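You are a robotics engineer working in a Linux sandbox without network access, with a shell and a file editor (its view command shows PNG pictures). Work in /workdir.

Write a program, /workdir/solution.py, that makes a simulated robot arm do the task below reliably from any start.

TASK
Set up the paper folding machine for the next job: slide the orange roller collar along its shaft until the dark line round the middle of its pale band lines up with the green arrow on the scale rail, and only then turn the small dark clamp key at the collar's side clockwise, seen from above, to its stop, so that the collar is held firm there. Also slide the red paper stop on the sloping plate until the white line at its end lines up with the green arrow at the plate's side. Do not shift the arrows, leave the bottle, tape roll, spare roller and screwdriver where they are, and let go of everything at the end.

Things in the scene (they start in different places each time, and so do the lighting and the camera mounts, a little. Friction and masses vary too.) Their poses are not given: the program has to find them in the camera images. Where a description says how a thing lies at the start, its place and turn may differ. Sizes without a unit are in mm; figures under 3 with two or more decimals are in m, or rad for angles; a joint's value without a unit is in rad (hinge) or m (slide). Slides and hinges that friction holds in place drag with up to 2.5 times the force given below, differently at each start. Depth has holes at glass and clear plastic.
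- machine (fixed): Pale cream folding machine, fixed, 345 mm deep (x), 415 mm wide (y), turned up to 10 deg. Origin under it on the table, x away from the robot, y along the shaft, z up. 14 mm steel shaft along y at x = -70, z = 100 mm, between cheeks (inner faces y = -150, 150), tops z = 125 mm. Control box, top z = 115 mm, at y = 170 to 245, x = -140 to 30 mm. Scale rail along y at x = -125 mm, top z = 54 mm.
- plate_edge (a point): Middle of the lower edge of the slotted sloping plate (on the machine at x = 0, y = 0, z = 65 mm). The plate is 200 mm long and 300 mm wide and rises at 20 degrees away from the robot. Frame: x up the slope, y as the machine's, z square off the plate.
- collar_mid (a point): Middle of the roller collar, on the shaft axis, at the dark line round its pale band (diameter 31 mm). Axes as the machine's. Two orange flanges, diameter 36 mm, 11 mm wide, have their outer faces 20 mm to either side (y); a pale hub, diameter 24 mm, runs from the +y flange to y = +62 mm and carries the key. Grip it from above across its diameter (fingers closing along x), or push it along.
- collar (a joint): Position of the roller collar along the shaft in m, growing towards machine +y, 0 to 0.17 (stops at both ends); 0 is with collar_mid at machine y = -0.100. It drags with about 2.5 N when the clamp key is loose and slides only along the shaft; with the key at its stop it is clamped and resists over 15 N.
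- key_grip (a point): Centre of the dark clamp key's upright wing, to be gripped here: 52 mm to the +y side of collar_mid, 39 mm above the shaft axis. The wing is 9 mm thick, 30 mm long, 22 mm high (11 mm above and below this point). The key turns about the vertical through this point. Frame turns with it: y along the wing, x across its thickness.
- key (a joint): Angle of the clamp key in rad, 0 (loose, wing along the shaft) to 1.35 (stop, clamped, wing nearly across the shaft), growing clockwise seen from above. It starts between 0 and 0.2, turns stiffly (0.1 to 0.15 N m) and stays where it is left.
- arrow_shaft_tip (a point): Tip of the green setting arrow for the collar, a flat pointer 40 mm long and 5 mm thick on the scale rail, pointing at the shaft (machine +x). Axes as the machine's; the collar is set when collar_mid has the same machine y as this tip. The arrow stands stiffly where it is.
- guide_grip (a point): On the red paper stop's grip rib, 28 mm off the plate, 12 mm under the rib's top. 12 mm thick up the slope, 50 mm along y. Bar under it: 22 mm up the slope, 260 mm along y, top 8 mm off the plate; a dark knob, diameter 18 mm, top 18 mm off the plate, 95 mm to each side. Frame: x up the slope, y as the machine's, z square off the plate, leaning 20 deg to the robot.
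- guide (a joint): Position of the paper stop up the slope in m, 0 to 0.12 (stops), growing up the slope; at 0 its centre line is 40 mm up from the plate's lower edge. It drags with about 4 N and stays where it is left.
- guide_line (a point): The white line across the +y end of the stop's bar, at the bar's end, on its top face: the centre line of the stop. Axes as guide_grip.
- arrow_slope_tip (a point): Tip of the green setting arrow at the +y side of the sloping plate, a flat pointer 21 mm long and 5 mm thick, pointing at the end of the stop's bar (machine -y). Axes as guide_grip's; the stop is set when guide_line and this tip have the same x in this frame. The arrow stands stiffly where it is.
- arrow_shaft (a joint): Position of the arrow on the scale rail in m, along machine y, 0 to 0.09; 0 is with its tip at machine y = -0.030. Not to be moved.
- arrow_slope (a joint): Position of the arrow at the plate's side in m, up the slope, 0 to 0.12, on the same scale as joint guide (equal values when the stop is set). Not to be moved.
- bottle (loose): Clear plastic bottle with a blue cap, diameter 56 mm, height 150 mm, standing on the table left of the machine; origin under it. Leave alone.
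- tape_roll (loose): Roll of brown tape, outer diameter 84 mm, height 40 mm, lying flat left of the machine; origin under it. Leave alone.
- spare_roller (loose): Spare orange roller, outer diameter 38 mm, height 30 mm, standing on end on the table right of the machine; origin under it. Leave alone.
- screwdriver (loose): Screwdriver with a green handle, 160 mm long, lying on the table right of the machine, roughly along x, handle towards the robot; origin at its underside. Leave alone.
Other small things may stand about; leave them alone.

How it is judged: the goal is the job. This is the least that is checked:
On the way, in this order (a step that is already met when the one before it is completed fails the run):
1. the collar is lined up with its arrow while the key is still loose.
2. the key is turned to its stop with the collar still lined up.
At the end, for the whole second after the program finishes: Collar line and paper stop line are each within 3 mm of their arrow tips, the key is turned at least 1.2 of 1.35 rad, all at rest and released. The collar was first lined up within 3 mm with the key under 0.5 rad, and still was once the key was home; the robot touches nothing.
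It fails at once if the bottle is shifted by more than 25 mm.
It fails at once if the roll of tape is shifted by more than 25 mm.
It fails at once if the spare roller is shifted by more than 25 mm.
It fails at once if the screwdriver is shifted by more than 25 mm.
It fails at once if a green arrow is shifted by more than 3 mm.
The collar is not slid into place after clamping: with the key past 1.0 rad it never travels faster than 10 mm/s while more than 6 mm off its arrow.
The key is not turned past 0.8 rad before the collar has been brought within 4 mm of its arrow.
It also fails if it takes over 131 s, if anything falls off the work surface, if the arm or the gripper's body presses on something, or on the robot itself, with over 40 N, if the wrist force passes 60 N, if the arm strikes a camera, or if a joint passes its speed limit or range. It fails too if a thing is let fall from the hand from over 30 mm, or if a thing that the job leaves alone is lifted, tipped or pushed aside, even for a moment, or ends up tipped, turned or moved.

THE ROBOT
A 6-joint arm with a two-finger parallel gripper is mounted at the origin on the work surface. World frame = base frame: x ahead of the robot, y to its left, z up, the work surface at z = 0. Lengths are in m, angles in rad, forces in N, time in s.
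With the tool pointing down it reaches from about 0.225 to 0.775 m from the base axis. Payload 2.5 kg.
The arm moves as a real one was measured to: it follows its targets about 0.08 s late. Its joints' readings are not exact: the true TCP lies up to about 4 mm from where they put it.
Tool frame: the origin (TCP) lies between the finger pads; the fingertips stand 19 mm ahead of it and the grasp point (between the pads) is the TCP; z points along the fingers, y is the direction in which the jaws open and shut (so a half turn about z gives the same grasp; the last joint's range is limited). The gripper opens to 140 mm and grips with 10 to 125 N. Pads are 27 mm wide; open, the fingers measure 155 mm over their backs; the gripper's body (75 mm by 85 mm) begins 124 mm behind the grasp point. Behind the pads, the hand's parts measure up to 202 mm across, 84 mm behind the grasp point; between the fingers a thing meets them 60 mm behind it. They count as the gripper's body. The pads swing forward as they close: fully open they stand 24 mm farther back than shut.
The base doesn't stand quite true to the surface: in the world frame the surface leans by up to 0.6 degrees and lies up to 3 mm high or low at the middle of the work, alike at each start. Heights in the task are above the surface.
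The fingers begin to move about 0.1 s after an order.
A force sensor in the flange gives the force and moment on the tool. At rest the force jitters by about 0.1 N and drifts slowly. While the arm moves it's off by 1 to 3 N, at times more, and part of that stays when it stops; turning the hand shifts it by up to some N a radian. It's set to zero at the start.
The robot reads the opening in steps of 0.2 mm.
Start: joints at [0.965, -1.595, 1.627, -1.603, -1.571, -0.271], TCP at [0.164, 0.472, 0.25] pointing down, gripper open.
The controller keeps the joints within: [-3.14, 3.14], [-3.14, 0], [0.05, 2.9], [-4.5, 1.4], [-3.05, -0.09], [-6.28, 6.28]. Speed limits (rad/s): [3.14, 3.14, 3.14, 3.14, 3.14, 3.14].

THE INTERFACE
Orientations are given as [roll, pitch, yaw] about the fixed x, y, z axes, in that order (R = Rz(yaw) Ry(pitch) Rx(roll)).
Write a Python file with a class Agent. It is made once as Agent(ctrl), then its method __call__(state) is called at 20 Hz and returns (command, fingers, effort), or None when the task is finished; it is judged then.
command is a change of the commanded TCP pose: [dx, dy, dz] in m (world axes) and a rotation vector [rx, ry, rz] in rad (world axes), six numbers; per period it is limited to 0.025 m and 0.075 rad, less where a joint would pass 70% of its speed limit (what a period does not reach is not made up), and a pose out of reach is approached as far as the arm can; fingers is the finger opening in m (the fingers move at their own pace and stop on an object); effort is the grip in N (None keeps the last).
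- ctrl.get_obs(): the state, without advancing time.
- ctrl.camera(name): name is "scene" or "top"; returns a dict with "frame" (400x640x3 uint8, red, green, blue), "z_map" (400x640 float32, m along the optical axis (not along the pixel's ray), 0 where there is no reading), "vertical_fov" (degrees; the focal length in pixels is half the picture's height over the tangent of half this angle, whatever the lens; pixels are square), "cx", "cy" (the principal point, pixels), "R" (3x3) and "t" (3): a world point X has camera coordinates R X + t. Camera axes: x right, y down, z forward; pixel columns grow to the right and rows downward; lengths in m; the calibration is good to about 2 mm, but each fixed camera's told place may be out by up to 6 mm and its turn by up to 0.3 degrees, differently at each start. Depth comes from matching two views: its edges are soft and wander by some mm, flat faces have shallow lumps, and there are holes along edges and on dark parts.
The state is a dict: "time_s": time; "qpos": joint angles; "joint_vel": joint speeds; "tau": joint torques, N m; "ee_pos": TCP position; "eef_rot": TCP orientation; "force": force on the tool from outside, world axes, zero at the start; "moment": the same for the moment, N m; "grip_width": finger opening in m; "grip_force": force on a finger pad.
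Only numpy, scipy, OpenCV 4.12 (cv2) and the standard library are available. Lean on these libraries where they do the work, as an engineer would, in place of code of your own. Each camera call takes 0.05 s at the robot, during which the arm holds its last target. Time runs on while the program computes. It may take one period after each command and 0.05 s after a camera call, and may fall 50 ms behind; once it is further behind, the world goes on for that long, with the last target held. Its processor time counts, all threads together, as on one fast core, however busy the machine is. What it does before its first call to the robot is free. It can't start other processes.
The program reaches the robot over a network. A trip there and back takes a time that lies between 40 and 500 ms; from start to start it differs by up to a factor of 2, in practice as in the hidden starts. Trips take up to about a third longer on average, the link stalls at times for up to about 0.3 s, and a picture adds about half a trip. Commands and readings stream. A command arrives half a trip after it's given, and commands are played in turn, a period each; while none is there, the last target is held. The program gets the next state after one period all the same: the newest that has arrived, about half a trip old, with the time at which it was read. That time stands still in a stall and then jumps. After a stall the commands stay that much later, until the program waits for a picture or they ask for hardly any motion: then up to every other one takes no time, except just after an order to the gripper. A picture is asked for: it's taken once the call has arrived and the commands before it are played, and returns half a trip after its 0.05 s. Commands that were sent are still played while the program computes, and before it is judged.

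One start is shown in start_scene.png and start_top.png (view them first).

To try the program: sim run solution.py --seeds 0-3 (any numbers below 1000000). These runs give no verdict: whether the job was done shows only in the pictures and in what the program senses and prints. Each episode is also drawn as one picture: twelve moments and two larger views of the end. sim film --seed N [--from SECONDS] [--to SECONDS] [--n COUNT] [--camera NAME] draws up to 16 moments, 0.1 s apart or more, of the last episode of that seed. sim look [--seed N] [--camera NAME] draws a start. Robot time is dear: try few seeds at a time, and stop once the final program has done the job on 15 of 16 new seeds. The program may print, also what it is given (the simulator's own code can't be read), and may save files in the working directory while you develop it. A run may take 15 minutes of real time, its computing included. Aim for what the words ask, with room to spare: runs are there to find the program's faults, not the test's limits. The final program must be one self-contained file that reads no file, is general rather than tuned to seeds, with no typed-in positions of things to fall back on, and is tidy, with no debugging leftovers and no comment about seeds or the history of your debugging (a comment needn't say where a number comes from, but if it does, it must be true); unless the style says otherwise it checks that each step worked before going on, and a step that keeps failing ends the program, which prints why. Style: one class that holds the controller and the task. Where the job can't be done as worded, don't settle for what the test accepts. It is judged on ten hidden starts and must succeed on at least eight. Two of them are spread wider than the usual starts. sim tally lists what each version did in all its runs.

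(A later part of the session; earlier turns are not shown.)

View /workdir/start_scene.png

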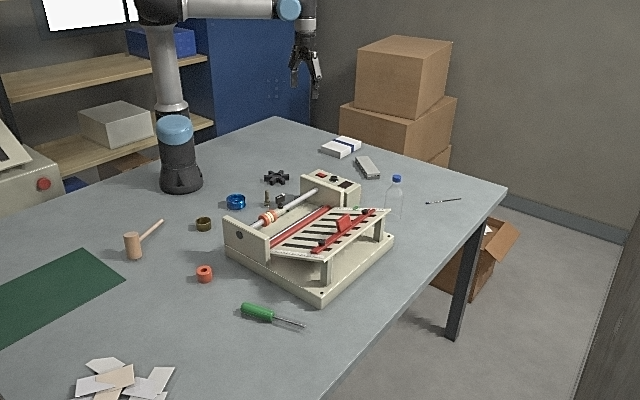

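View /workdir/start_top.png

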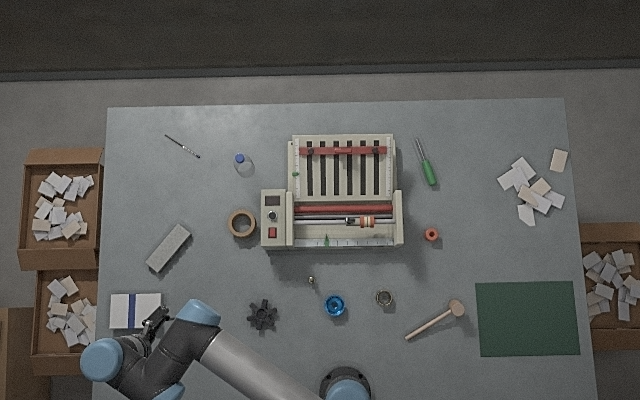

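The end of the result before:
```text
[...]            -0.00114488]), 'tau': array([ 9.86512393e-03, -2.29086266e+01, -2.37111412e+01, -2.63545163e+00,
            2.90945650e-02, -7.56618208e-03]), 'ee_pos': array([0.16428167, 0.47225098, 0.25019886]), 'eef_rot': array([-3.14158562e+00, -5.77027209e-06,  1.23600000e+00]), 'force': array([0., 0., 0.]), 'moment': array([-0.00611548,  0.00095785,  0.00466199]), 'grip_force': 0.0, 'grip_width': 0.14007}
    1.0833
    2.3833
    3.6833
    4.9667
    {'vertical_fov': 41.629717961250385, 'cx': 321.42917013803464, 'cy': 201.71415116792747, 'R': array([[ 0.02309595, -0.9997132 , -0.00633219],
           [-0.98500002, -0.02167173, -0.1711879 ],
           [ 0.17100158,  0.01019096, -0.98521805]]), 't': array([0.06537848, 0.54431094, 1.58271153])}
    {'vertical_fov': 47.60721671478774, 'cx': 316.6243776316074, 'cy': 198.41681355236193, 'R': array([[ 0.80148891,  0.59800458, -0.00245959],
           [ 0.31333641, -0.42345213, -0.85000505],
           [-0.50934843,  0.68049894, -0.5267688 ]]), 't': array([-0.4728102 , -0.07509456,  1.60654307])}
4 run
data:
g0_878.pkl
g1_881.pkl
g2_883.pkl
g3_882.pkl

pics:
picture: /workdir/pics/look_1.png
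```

```bash
cd /workdir; cat > v.py <<'E'
import pickle,glob,numpy as np,cv2
rows=[];rs=[]
for f in sorted(glob.glob('data/g*')):
    d=pickle.load(open(f,'rb'))
    im=np.mean([c['frame'] for c in d['top']],0).astype(np.uint8)
    z=d['top'][0]['z_map']
    print(np.std([c['frame'].astype(float) for c in d['top']],0).mean(), np.median(np.std([c['z_map'] for c in d['top']],0)), d['top'][0]['R']-d['top'][1]['R'])
    a=cv2.resize(im[110:280,240:440,::-1],None,fx=4,fy=4,interpolation=cv2.INTER_CUBIC)
    rows.append(a)
    im=np.mean([c['frame'] for c in d['scene']],0).astype(np.uint8)
    rs.append(cv2.resize(im[150:320,210:410,::-1],None,fx=4,fy=4,interpolation=cv2.INTER_CUBIC))
cv2.imwrite('a.png',np.vstack([np.hstack(rows[:2]),np.hstack(rows[2:])]))
cv2.imwrite('b.png',np.vstack([np.hstack(rs[:2]),np.hstack(rs[2:])]))
E
python3 v.py
```

View /workdir/a.png

View /workdir/b.png

```text
2.445867855818133 0.0045992923 [[0. 0. 0.]
 [0. 0. 0.]
 [0. 0. 0.]]
2.568364467563841 0.0048374133 [[0. 0. 0.]
 [0. 0. 0.]
 [0. 0. 0.]]
2.554716980072172 0.004770357 [[0. 0. 0.]
 [0. 0. 0.]
 [0. 0. 0.]]
2.4114694380593393 0.0047934195 [[0. 0. 0.]
 [0. 0. 0.]
 [0. 0. 0.]]
```

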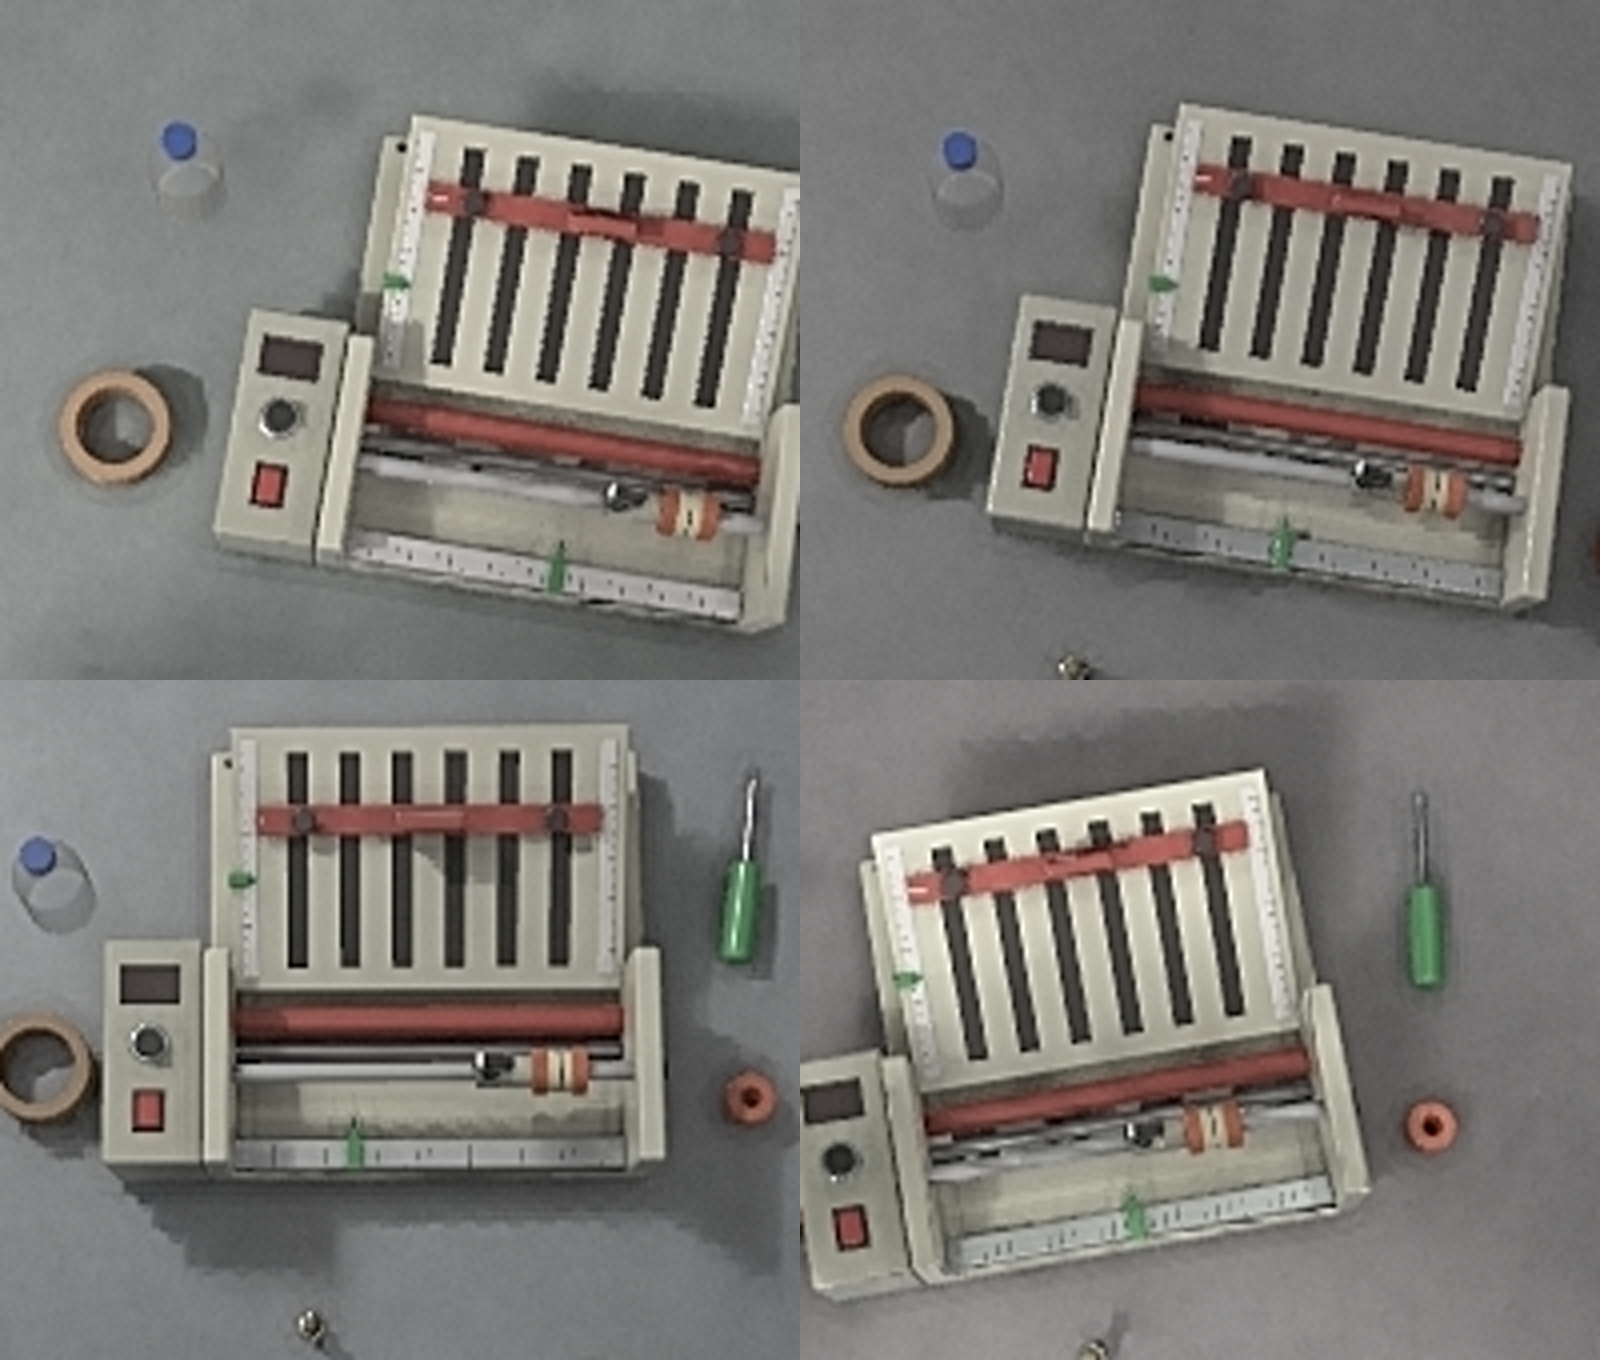

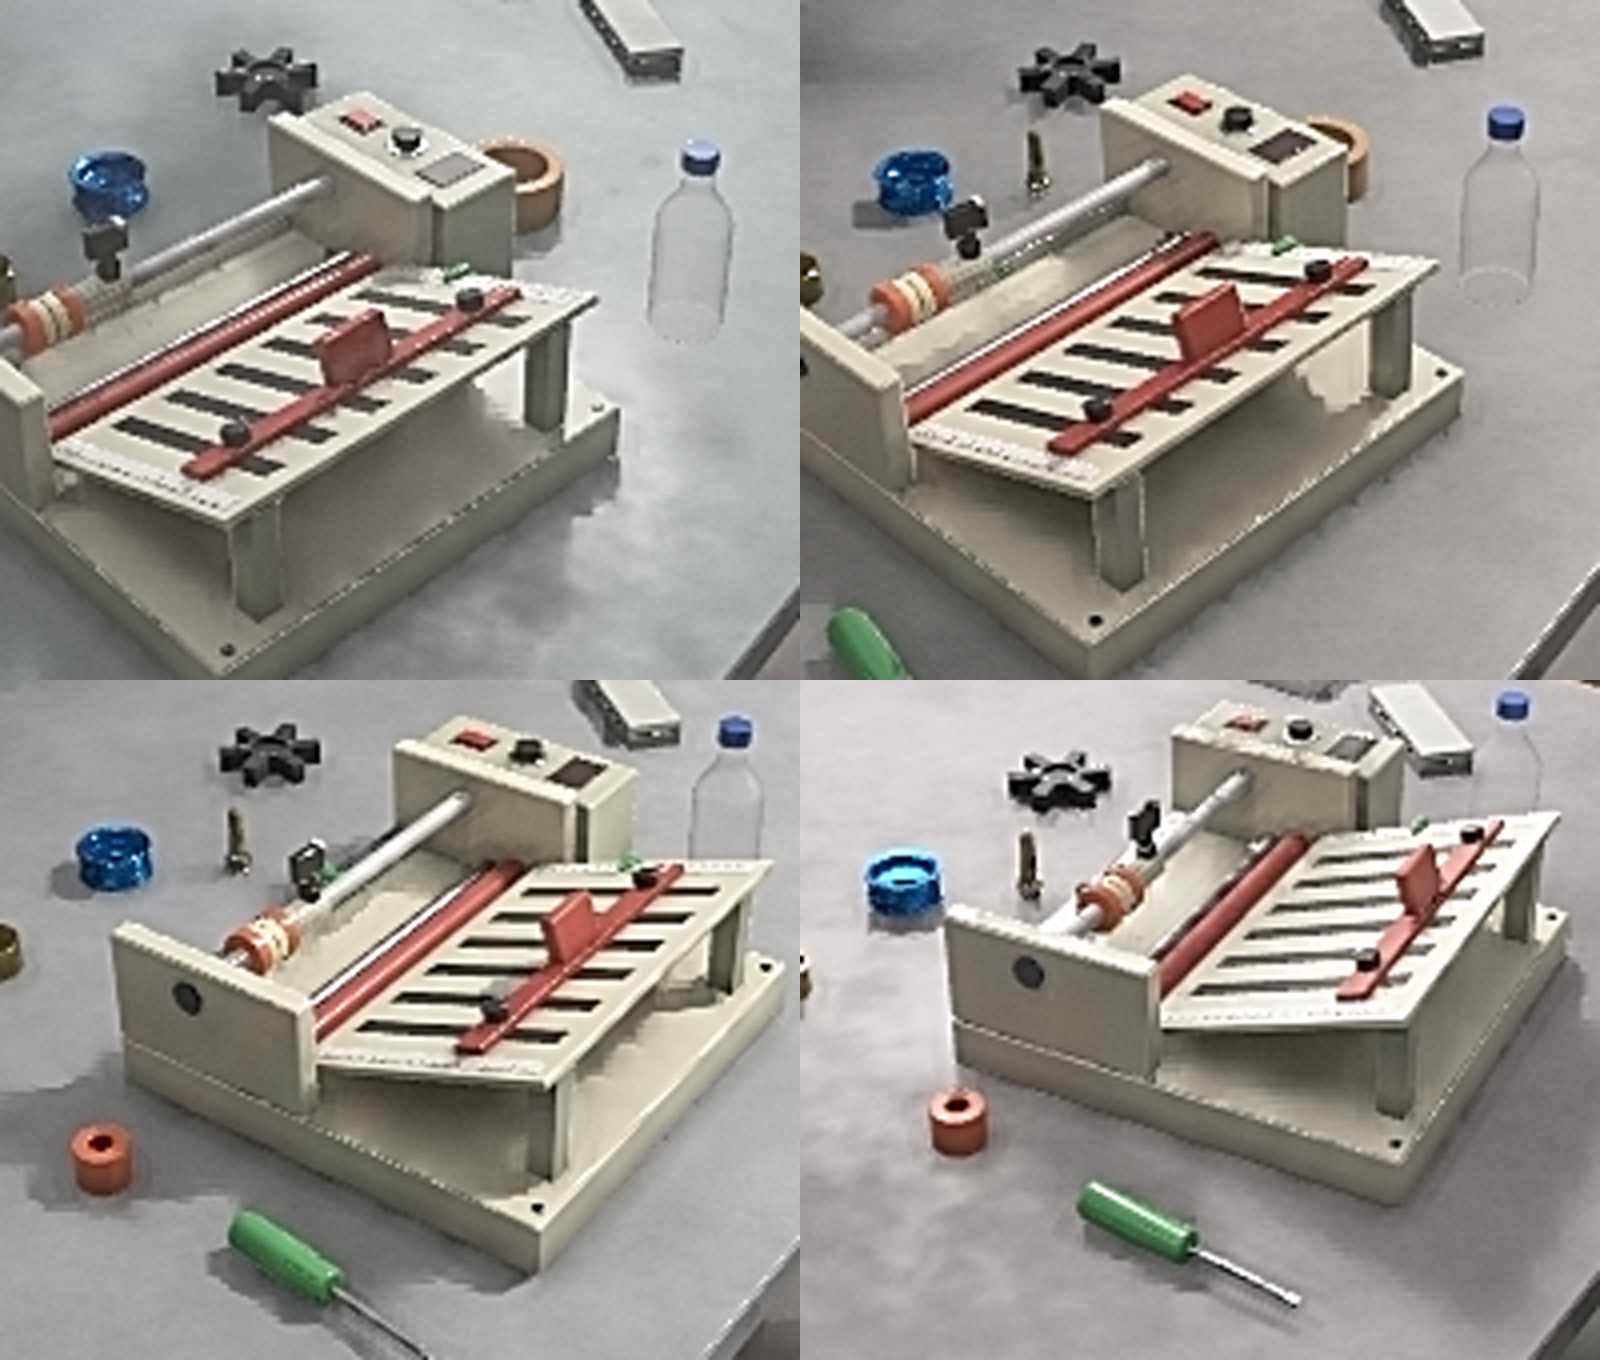

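```bash
cd /workdir; cat > v2.py <<'E'
import pickle,glob,numpy as np,cv2
def cloud(c,z):
    f=200/np.tan(np.radians(c['vertical_fov'])/2)
    v,u=np.mgrid[:400,:640]
    P=np.stack([(u-c['cx'])/f*z,(v-c['cy'])/f*z,z],-1)
    return (P-c['t'])@c['R']
fs=sorted(glob.glob('data/g*'))
d=pickle.load(open(fs[1],'rb'))
im=np.mean([c['frame'] for c in d['top']],0).astype(np.uint8)
cv2.imwrite('a.png',cv2.resize(im[130:270,280:440,::-1],None,fx=10,fy=10,interpolation=cv2.INTER_NEAREST))
out=[]
for n in('top','scene'):
    z=np.array([c['z_map'] for c in d[n]]);zm=z.sum(0)/np.maximum(1,(z>0).sum(0))
    W=cloud(d[n][0],zm)
    h=np.clip((W[...,2]+.02)/.18,0,1)
    a=cv2.applyColorMap((h*255).astype(np.uint8),cv2.COLORMAP_TURBO);a[zm==0]=0
    h=np.clip((W[...,2]+.02)/.04,0,1)
    b=cv2.applyColorMap((h*255).astype(np.uint8),cv2.COLORMAP_TURBO);b[zm==0]=0
    cr=a[120:280,250:450] if n=='top' else a[150:310,210:410]
    out.append(np.hstack([cv2.resize(cr,None,fx=4,fy=4,interpolation=0),cv2.resize(b,(1024,640),interpolation=0)]))
    print(-d[n][0]['R'].T@d[n][0]['t'])
cv2.imwrite('b.png',np.vstack(out))
E
python3 v2.py
```

View /workdir/a.png

View /workdir/b.png

```text
[0.25096066 0.07782795 1.65205551]
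[ 1.22154869 -0.82686196  0.78006357]
```

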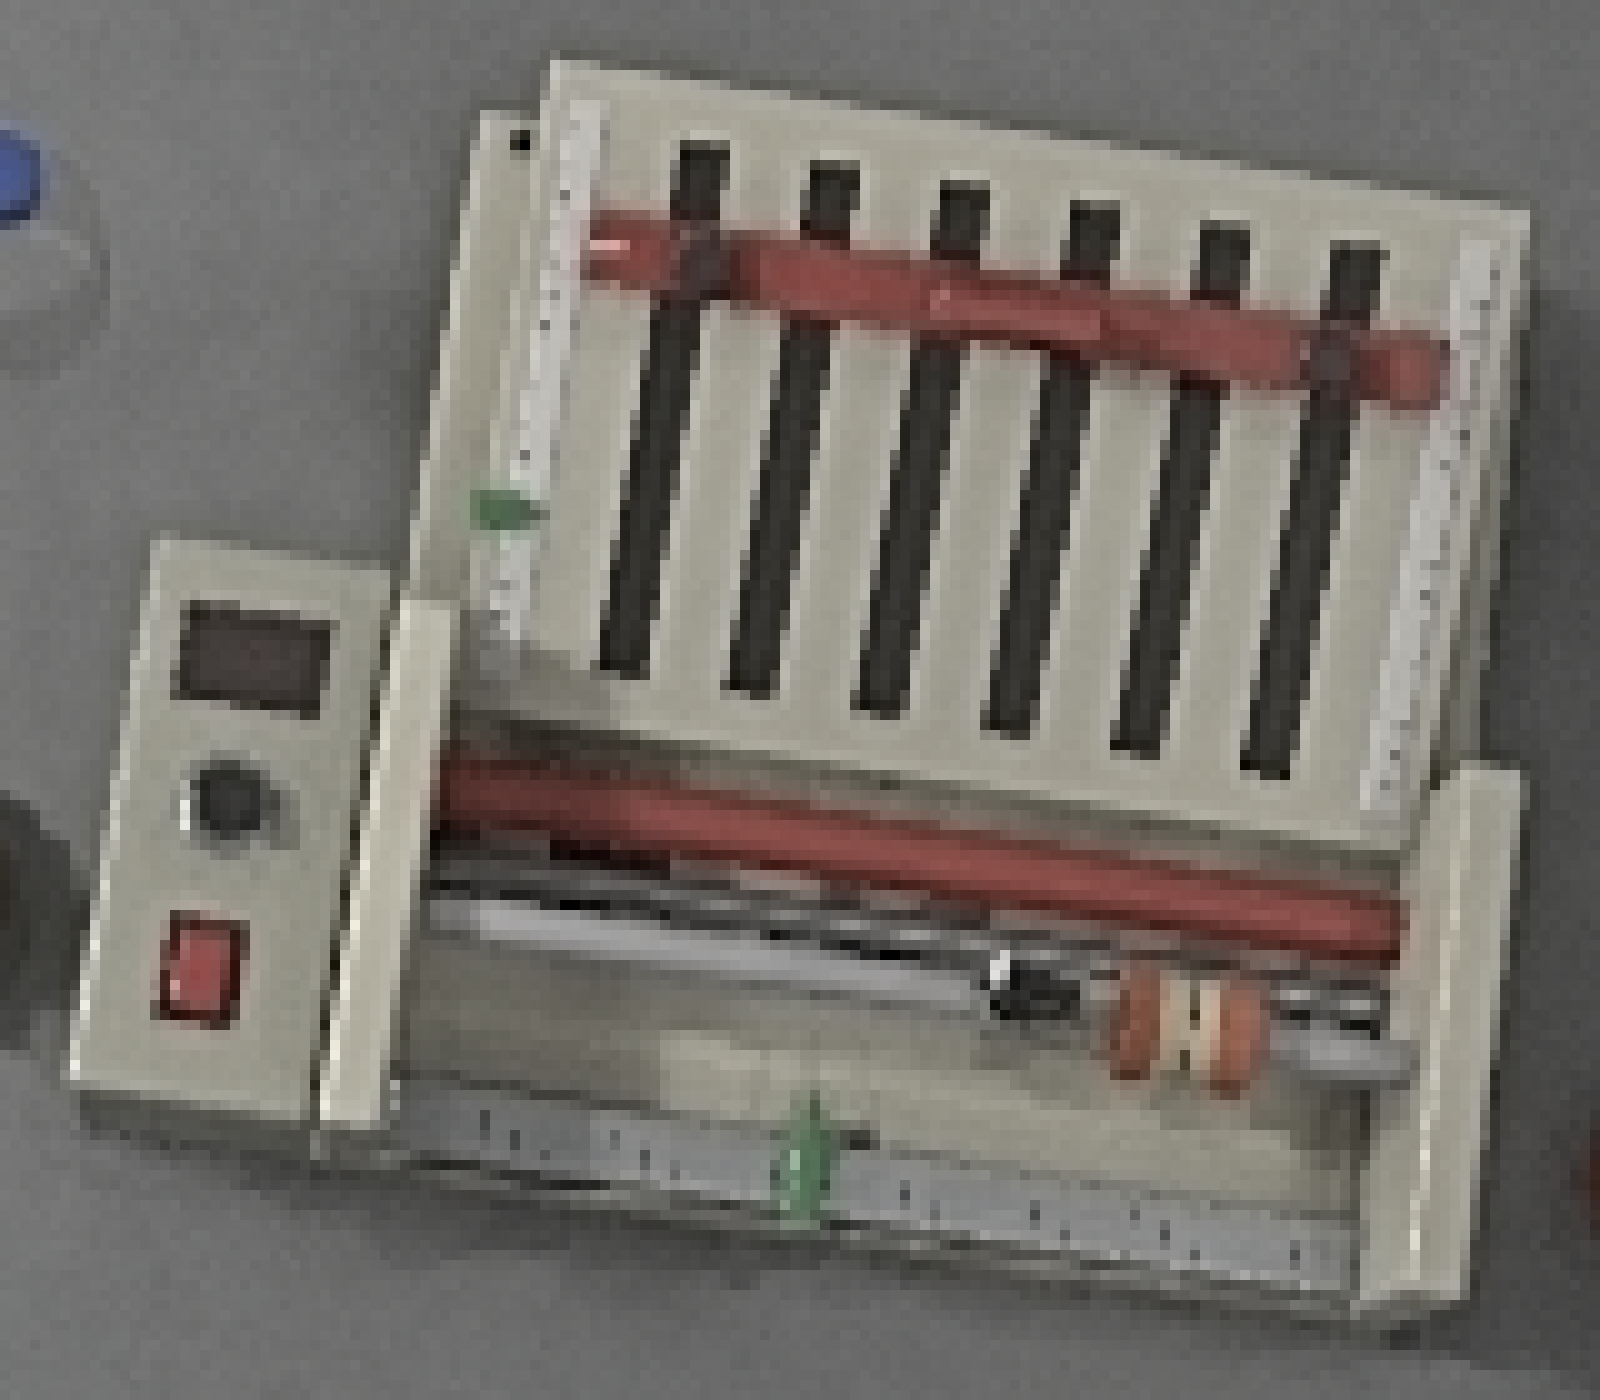

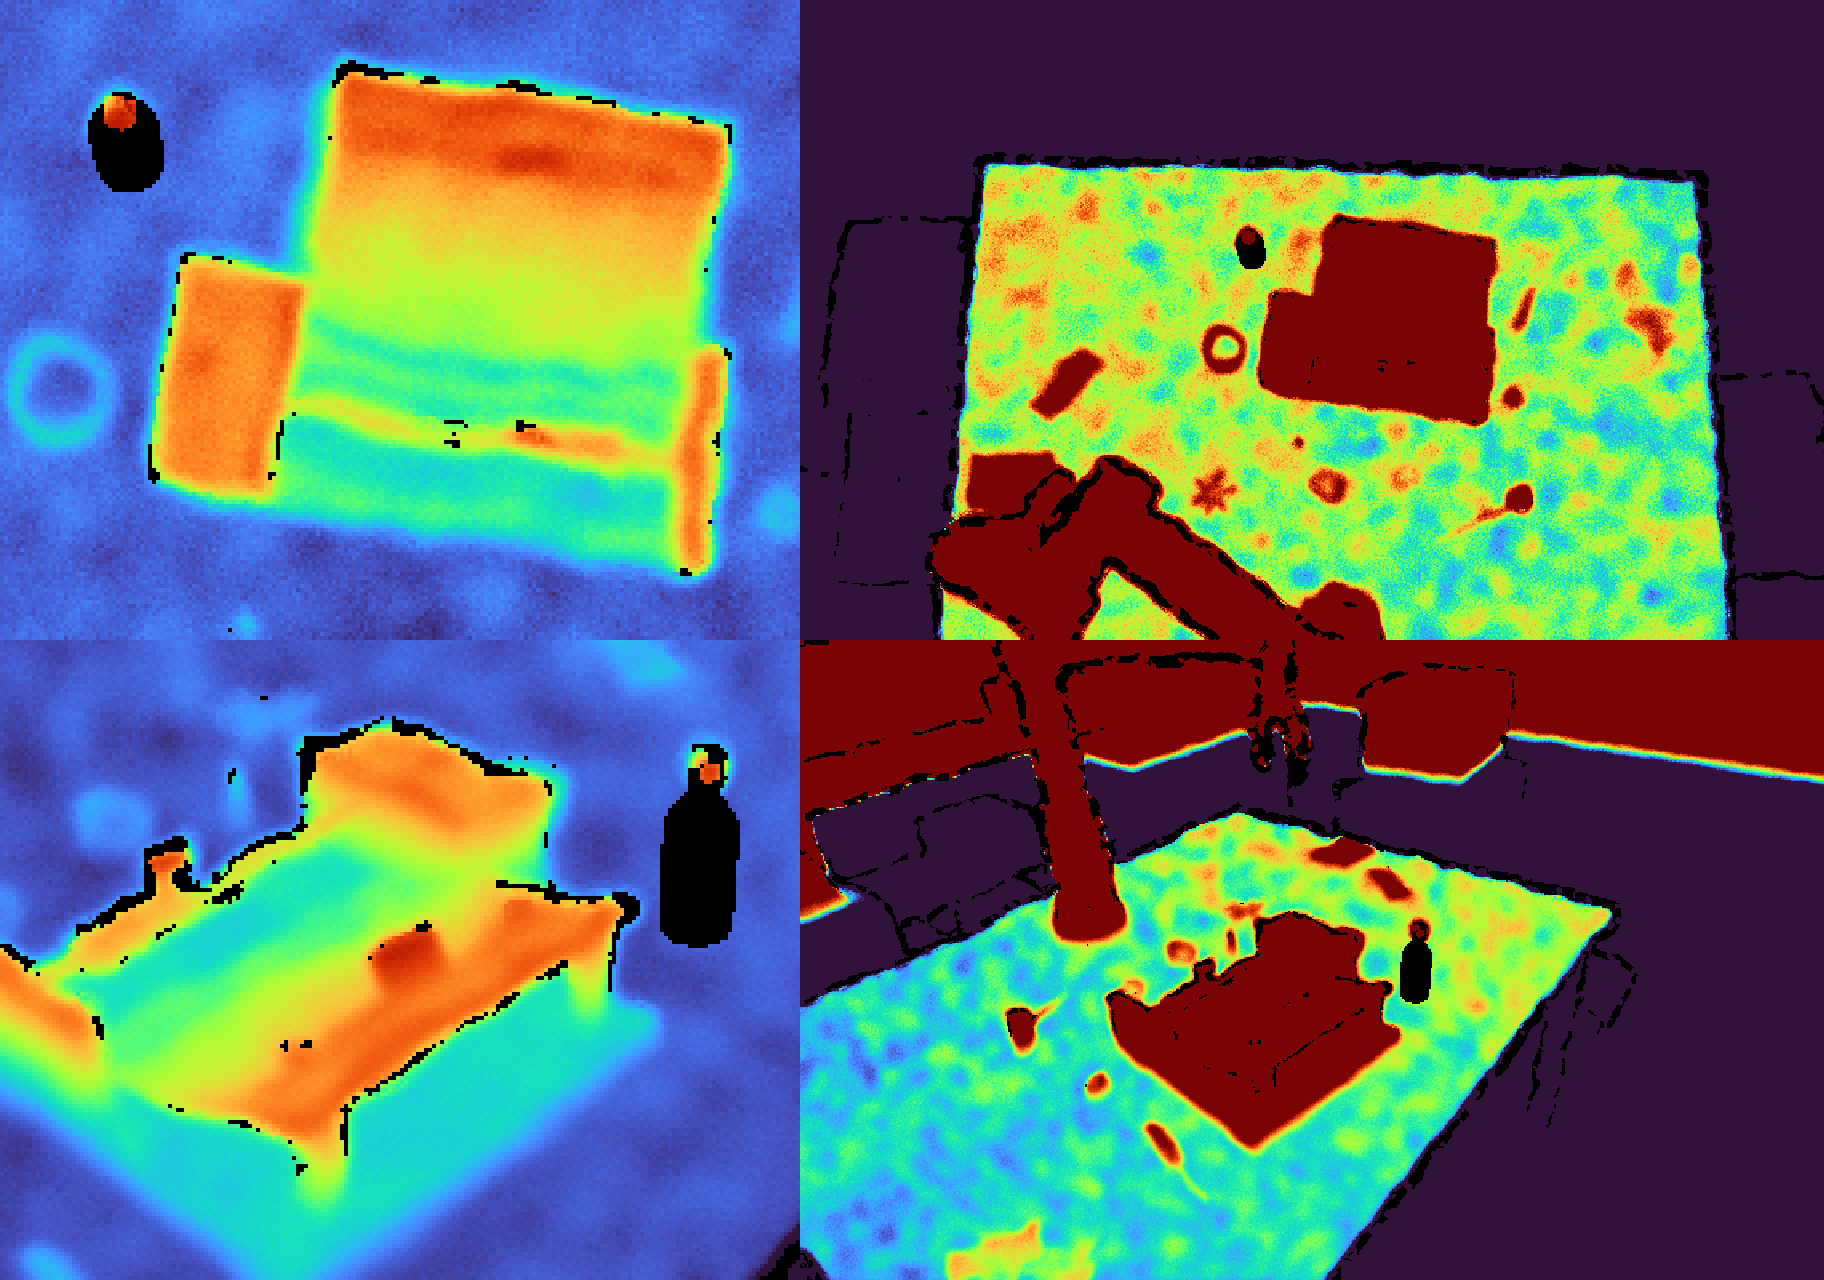

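```bash
cd /workdir; cat > p0.py <<'E'
import pickle,glob,numpy as np,cv2,time
from scipy.spatial.transform import Rotation as Rot
from scipy.optimize import least_squares
from scipy import ndimage as ndi
def foc(c): return 200/np.tan(np.radians(c['vertical_fov'])/2)
def cloud(c,z):
    f=foc(c)
    v,u=np.mgrid[:400,:640]
    P=np.stack([(u-c['cx'])/f*z,(v-c['cy'])/f*z,z],-1)
    return (P-c['t'])@c['R']
def proj(c,X):
    P=X@c['R'].T+c['t']; return P[...,:2]/P[...,2:]*foc(c)+[c['cx'],c['cy']]
def samp(c,im,X):
    uv=proj(c,X).astype(np.float32); return cv2.remap(im,uv[...,0],uv[...,1],cv2.INTER_LINEAR)
S=np.radians(20);RP=Rot.from_euler('y',-S).as_matrix()
def load(f,n='top'):
    d=pickle.load(open(f,'rb'));c=d[n][0]
    im=np.mean([k['frame'] for k in d[n]],0).astype(np.float32)
    z=np.array([k['z_map'] for k in d[n]]);zm=z.sum(0)/np.maximum(1,(z>0).sum(0))
    return c,im,zm
def coarse(c,zm):
    W=cloud(c,zm)[zm>0]
    W=W[(W[:,0]>.15)&(W[:,0]<.95)&(abs(W[:,1])<.55)]
    p=np.zeros(3);A=np.c_[W[:,:2],np.ones(len(W))]
    for tol in(.025,.012,.009):
        k=abs(W[:,2]-A@p)<tol;p=np.linalg.lstsq(A[k],W[k,2],rcond=None)[0]
    h=W[:,2]-A@p
    g=.005
    ij=((W[:,:2]-[.15,-.55])/g).astype(int)
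    H=np.zeros((160,220),np.float32);np.maximum.at(H,(ij[:,0],ij[:,1]),np.clip(h,0,.14))
    best=[]
    X,Y=np.mgrid[-50:51,-60:61]*g
    for a in np.radians(np.arange(-26,27,2)):
        x=X*np.cos(a)+Y*np.sin(a);y=-X*np.sin(a)+Y*np.cos(a)
        T=np.zeros(x.shape,np.float32)
        T[(x>-.145)&(x<.2)&(abs(y)<.17)]=.045
        k=(x>0)&(x<.188)&(abs(y)<.15);T[k]=.065+x[k]*np.tan(S)
        T[(x>-.14)&(x<.03)&(abs(abs(y)-.16)<.01)]=.125
        T[(x>-.14)&(x<.03)&(y>.17)&(y<.245)]=.115
        r=cv2.matchTemplate(H,T,cv2.TM_CCOEFF_NORMED);i,j=np.unravel_index(r.argmax(),r.shape)
        best.append((r.max(),.15+(i+50.5)*g,-.55+(j+60.5)*g,a))
    return p,max(best)
def frame(p,x,y,a):
    n=np.array([-p[0],-p[1],1]);n/=np.linalg.norm(n)
    R=Rot.align_vectors([n],[[0,0,1]])[0].as_matrix()@Rot.from_euler('z',a).as_matrix()
    return R,np.array([x,y,p@[x,y,1]])
if __name__=='__main__':
  out=[]
  for f in sorted(glob.glob('data/g*')):
    c,im,zm=load(f);t=time.time();p,b=coarse(c,zm);print(p,b,time.time()-t, p@[.55,0,1])
    c2,im2,z2=load(f,'scene');print('  ',coarse(c2,z2)[0])
    R,o=frame(p,*b[1:])
    s,y=np.mgrid[220:-20:-.5,180:-180:-.5]/1000
    X=(np.stack([s,y,0*s],-1)@RP.T+[0,0,.065])@R.T+o
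    out.append(samp(c,im,X)[...,::-1])
  cv2.imwrite('a.png',np.vstack([np.hstack(out[:2]),np.hstack(out[2:4])]))
E
python3 p0.py; sim film --seed 0 --n 2 --camera foo; ls pics
```

View /workdir/a.png

```text
[-0.00072121  0.00499744  0.00539534] (np.float32(0.9171106), np.float64(0.5275), np.float64(-0.12750000000000006), np.float64(-0.17453292519943295)) 0.08006525039672852 0.004998673492316622
   [-0.0069341   0.00749211  0.0137683 ]
[ 0.00181701  0.00383714 -0.00086697] (np.float32(0.9156793), np.float64(0.5475), np.float64(-0.10250000000000004), np.float64(-0.13962634015954636)) 0.07890748977661133 0.00013238706405544365
   [ 3.75455106e-05  8.69966414e-03 -3.35977625e-03]
[-0.00123958  0.00181245 -0.00199927] (np.float32(0.9219972), np.float64(0.5925), np.float64(0.0024999999999999467), np.float64(0.03490658503988659)) 0.06732916831970215 -0.0026810327027075374
   [ 0.00076299  0.00205912 -0.00819318]
[-0.00304874  0.00972216 -0.00045176] (np.float32(0.93017805), np.float64(0.5475), np.float64(0.08250000000000002), np.float64(0.13962634015954636)) 0.07345080375671387 -0.002128566565439584
   [-0.00112872  0.00655667 -0.00381742]
look_1.png
[ WARN:0@1.278] global loadsave.cpp:1063 imwrite_ Unsupported depth image for selected encoder is fallbacked to CV_8U.
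refused: cameras: scene, top
```

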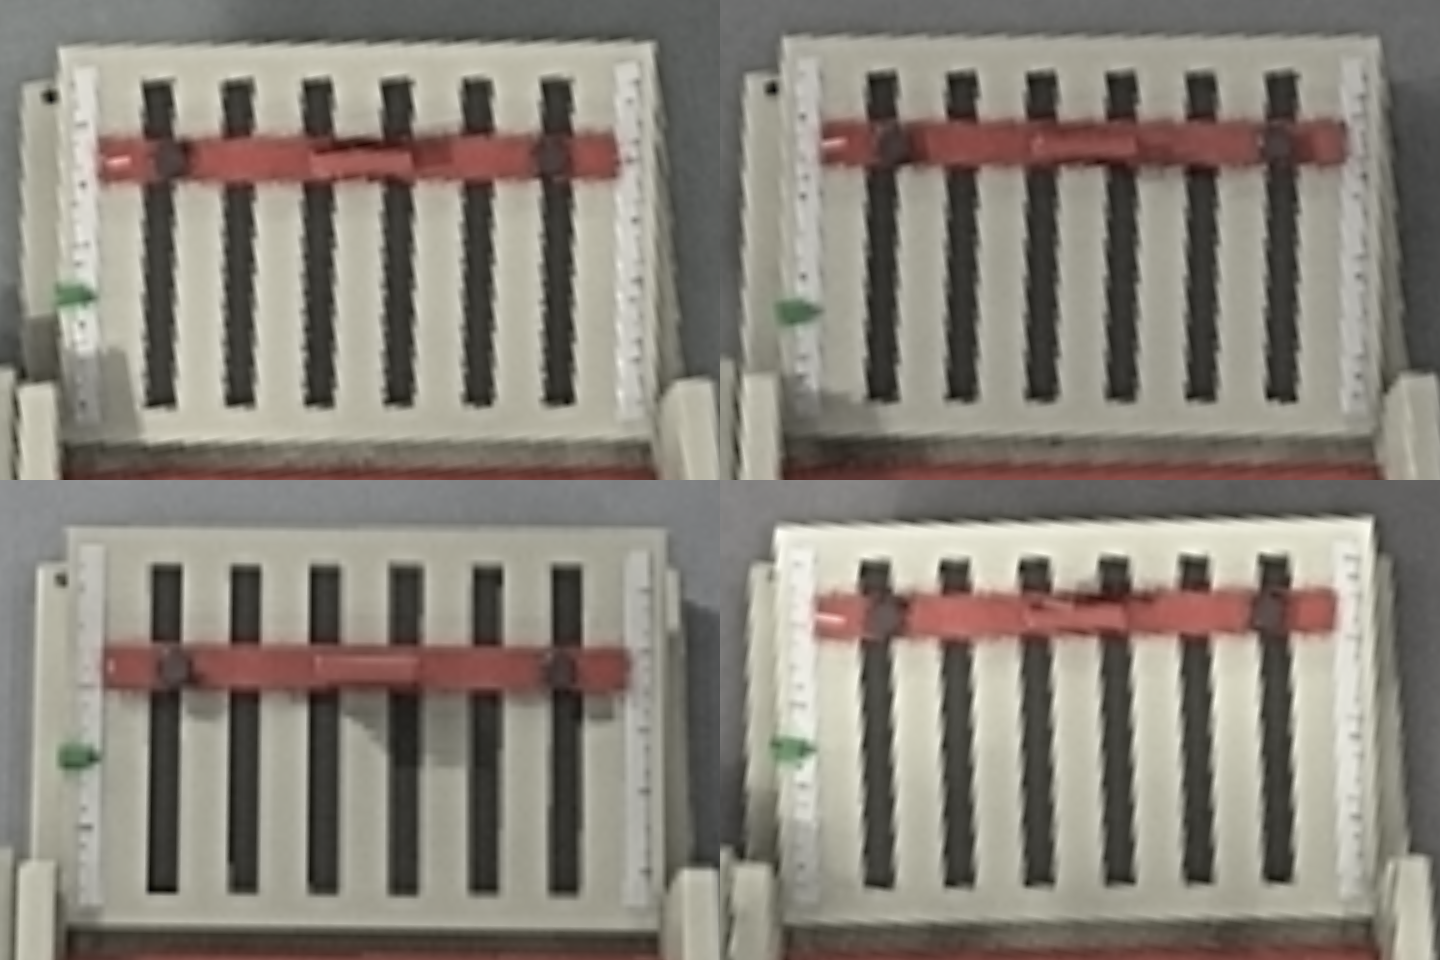

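```bash
cd /workdir; cat > p1.py <<'E'
from p0 import *
def plate(P): return P@RP.T+[0,0,.065]
def fine(c,im,p,pose,verbose=False):
    g=im@np.float32([.3,.59,.11])
    pts=[];nr=[]
    for yc in np.arange(-.1,.101,.04):
        for sg in(-1,1):
            for s in np.arange(.024,.177,.003): pts.append([s,yc+sg*.007,0]);nr.append([0,sg,0])
            for y in(-.003,0,.003): pts.append([.1+sg*.082,yc+y,0]);nr.append([sg,0,0])
    pts=np.array(pts);nr=np.array(nr,float)
    pose=np.array(pose)
    for rng in(.010,.006,.005,.005):
        R,o=frame(p,*pose)
        t=np.arange(-rng,rng+1e-6,.0005)
        X=plate(pts[:,None]+t[None,:,None]*nr[:,None])@R.T+o
        col=samp(c,im,X);pr=samp(c,g,X)
        red=((col[...,0]-col[...,1])>15).any(1)
        d=np.clip(np.diff(pr,axis=1),0,None)**2
        off=(d@(t[1:]-.00025))/(d.sum(1)+1e-6)
        ok=~red&(np.ptp(pr,axis=1)>35)
        E=plate(pts+off[:,None]*nr)[ok]@R.T+o
        def res(q,full=False):
            R2,o2=frame(p,*q)
            C=-c['R'].T@c['t']
            Cl=((C-o2)@R2-[0,0,.065])@RP;El=((E-o2)@R2-[0,0,.065])@RP
            El=Cl+(El-Cl)*(Cl[2]/(Cl[2]-El[:,2:]))
            return ((El-pts[ok])*nr[ok]).sum(1)*1000
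        r=least_squares(res,pose,loss='soft_l1',f_scale=1,x_scale=[.001,.001,.01]);pose=r.x
    if verbose:
        e=r.fun;n=nr[ok];P=pts[ok]
        print('n',ok.sum(),'rms',e.std(),'side',e[n[:,1]!=0].mean(),'ends',e[n[:,0]>0].mean(),e[n[:,0]<0].mean())
        k=n[:,1]!=0
        print('scale',np.polyfit(P[k,1],(e*n[:,1])[k],1), 'endslope',np.polyfit(P[~k,1],(e*n[:,0])[~k],1))
    return pose
if __name__=='__main__':
  out=[];o2=[]
  for f in sorted(glob.glob('data/g*')):
    c,im,zm=load(f);p,b=coarse(c,zm);t=time.time();pose=fine(c,im,p,b[1:],True);print(pose,time.time()-t)
    R,o=frame(p,*pose)
    s,y=np.mgrid[210:-10:-.25,170:70:-.25]/1000
    out.append(samp(c,im,plate(np.stack([s,y,0*s+.005],-1))@R.T+o)[...,::-1])
    x,y=np.mgrid[-40:-150:-.25,80:-130:-.25]/1000
    o2.append(samp(c,im,np.stack([x,y,np.where(x>-.095,.1,.057)],-1)@R.T+o)[...,::-1])
  cv2.imwrite('a.png',np.hstack(out).astype(np.uint8))
  cv2.imwrite('b.png',np.vstack([np.hstack(o2[:2]),np.hstack(o2[2:4])]).astype(np.uint8))
E
python3 p1.py
```

View /workdir/a.png

View /workdir/b.png

```text
n 524 rms 0.5908475030417816 side 0.5986142267281617 ends -0.1883058572178905 -0.1619760362129867
scale [-2.761518   -0.02399242] endslope [ 3.6457985  -0.01316491]
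[ 0.52635751 -0.12699728 -0.16717807] 0.027625322341918945
n 531 rms 0.550658969595882 side 0.7769220040792412 ends 0.40403949705332237 0.5093552988386126
scale [ 1.69452737 -0.02158623] endslope [-0.20953052 -0.0526579 ]
[ 0.54922402 -0.10359969 -0.13912507] 0.02611541748046875
n 531 rms 0.5286656511412409 side 0.8295982689732241 ends 0.3798432234582443 0.19564639256974672
scale [ 4.02716984 -0.0132234 ] endslope [-7.20130249  0.09209842]
[0.58754279 0.00127099 0.02346364] 0.02719569206237793
n 520 rms 0.5341127582806465 side 0.7023204144041114 ends -0.14183914102718387 -0.11901685011857542
scale [-0.96905831 -0.00726607] endslope [-0.51424006 -0.01141115]
[0.54684266 0.08283062 0.15342868] 0.02514505386352539
```

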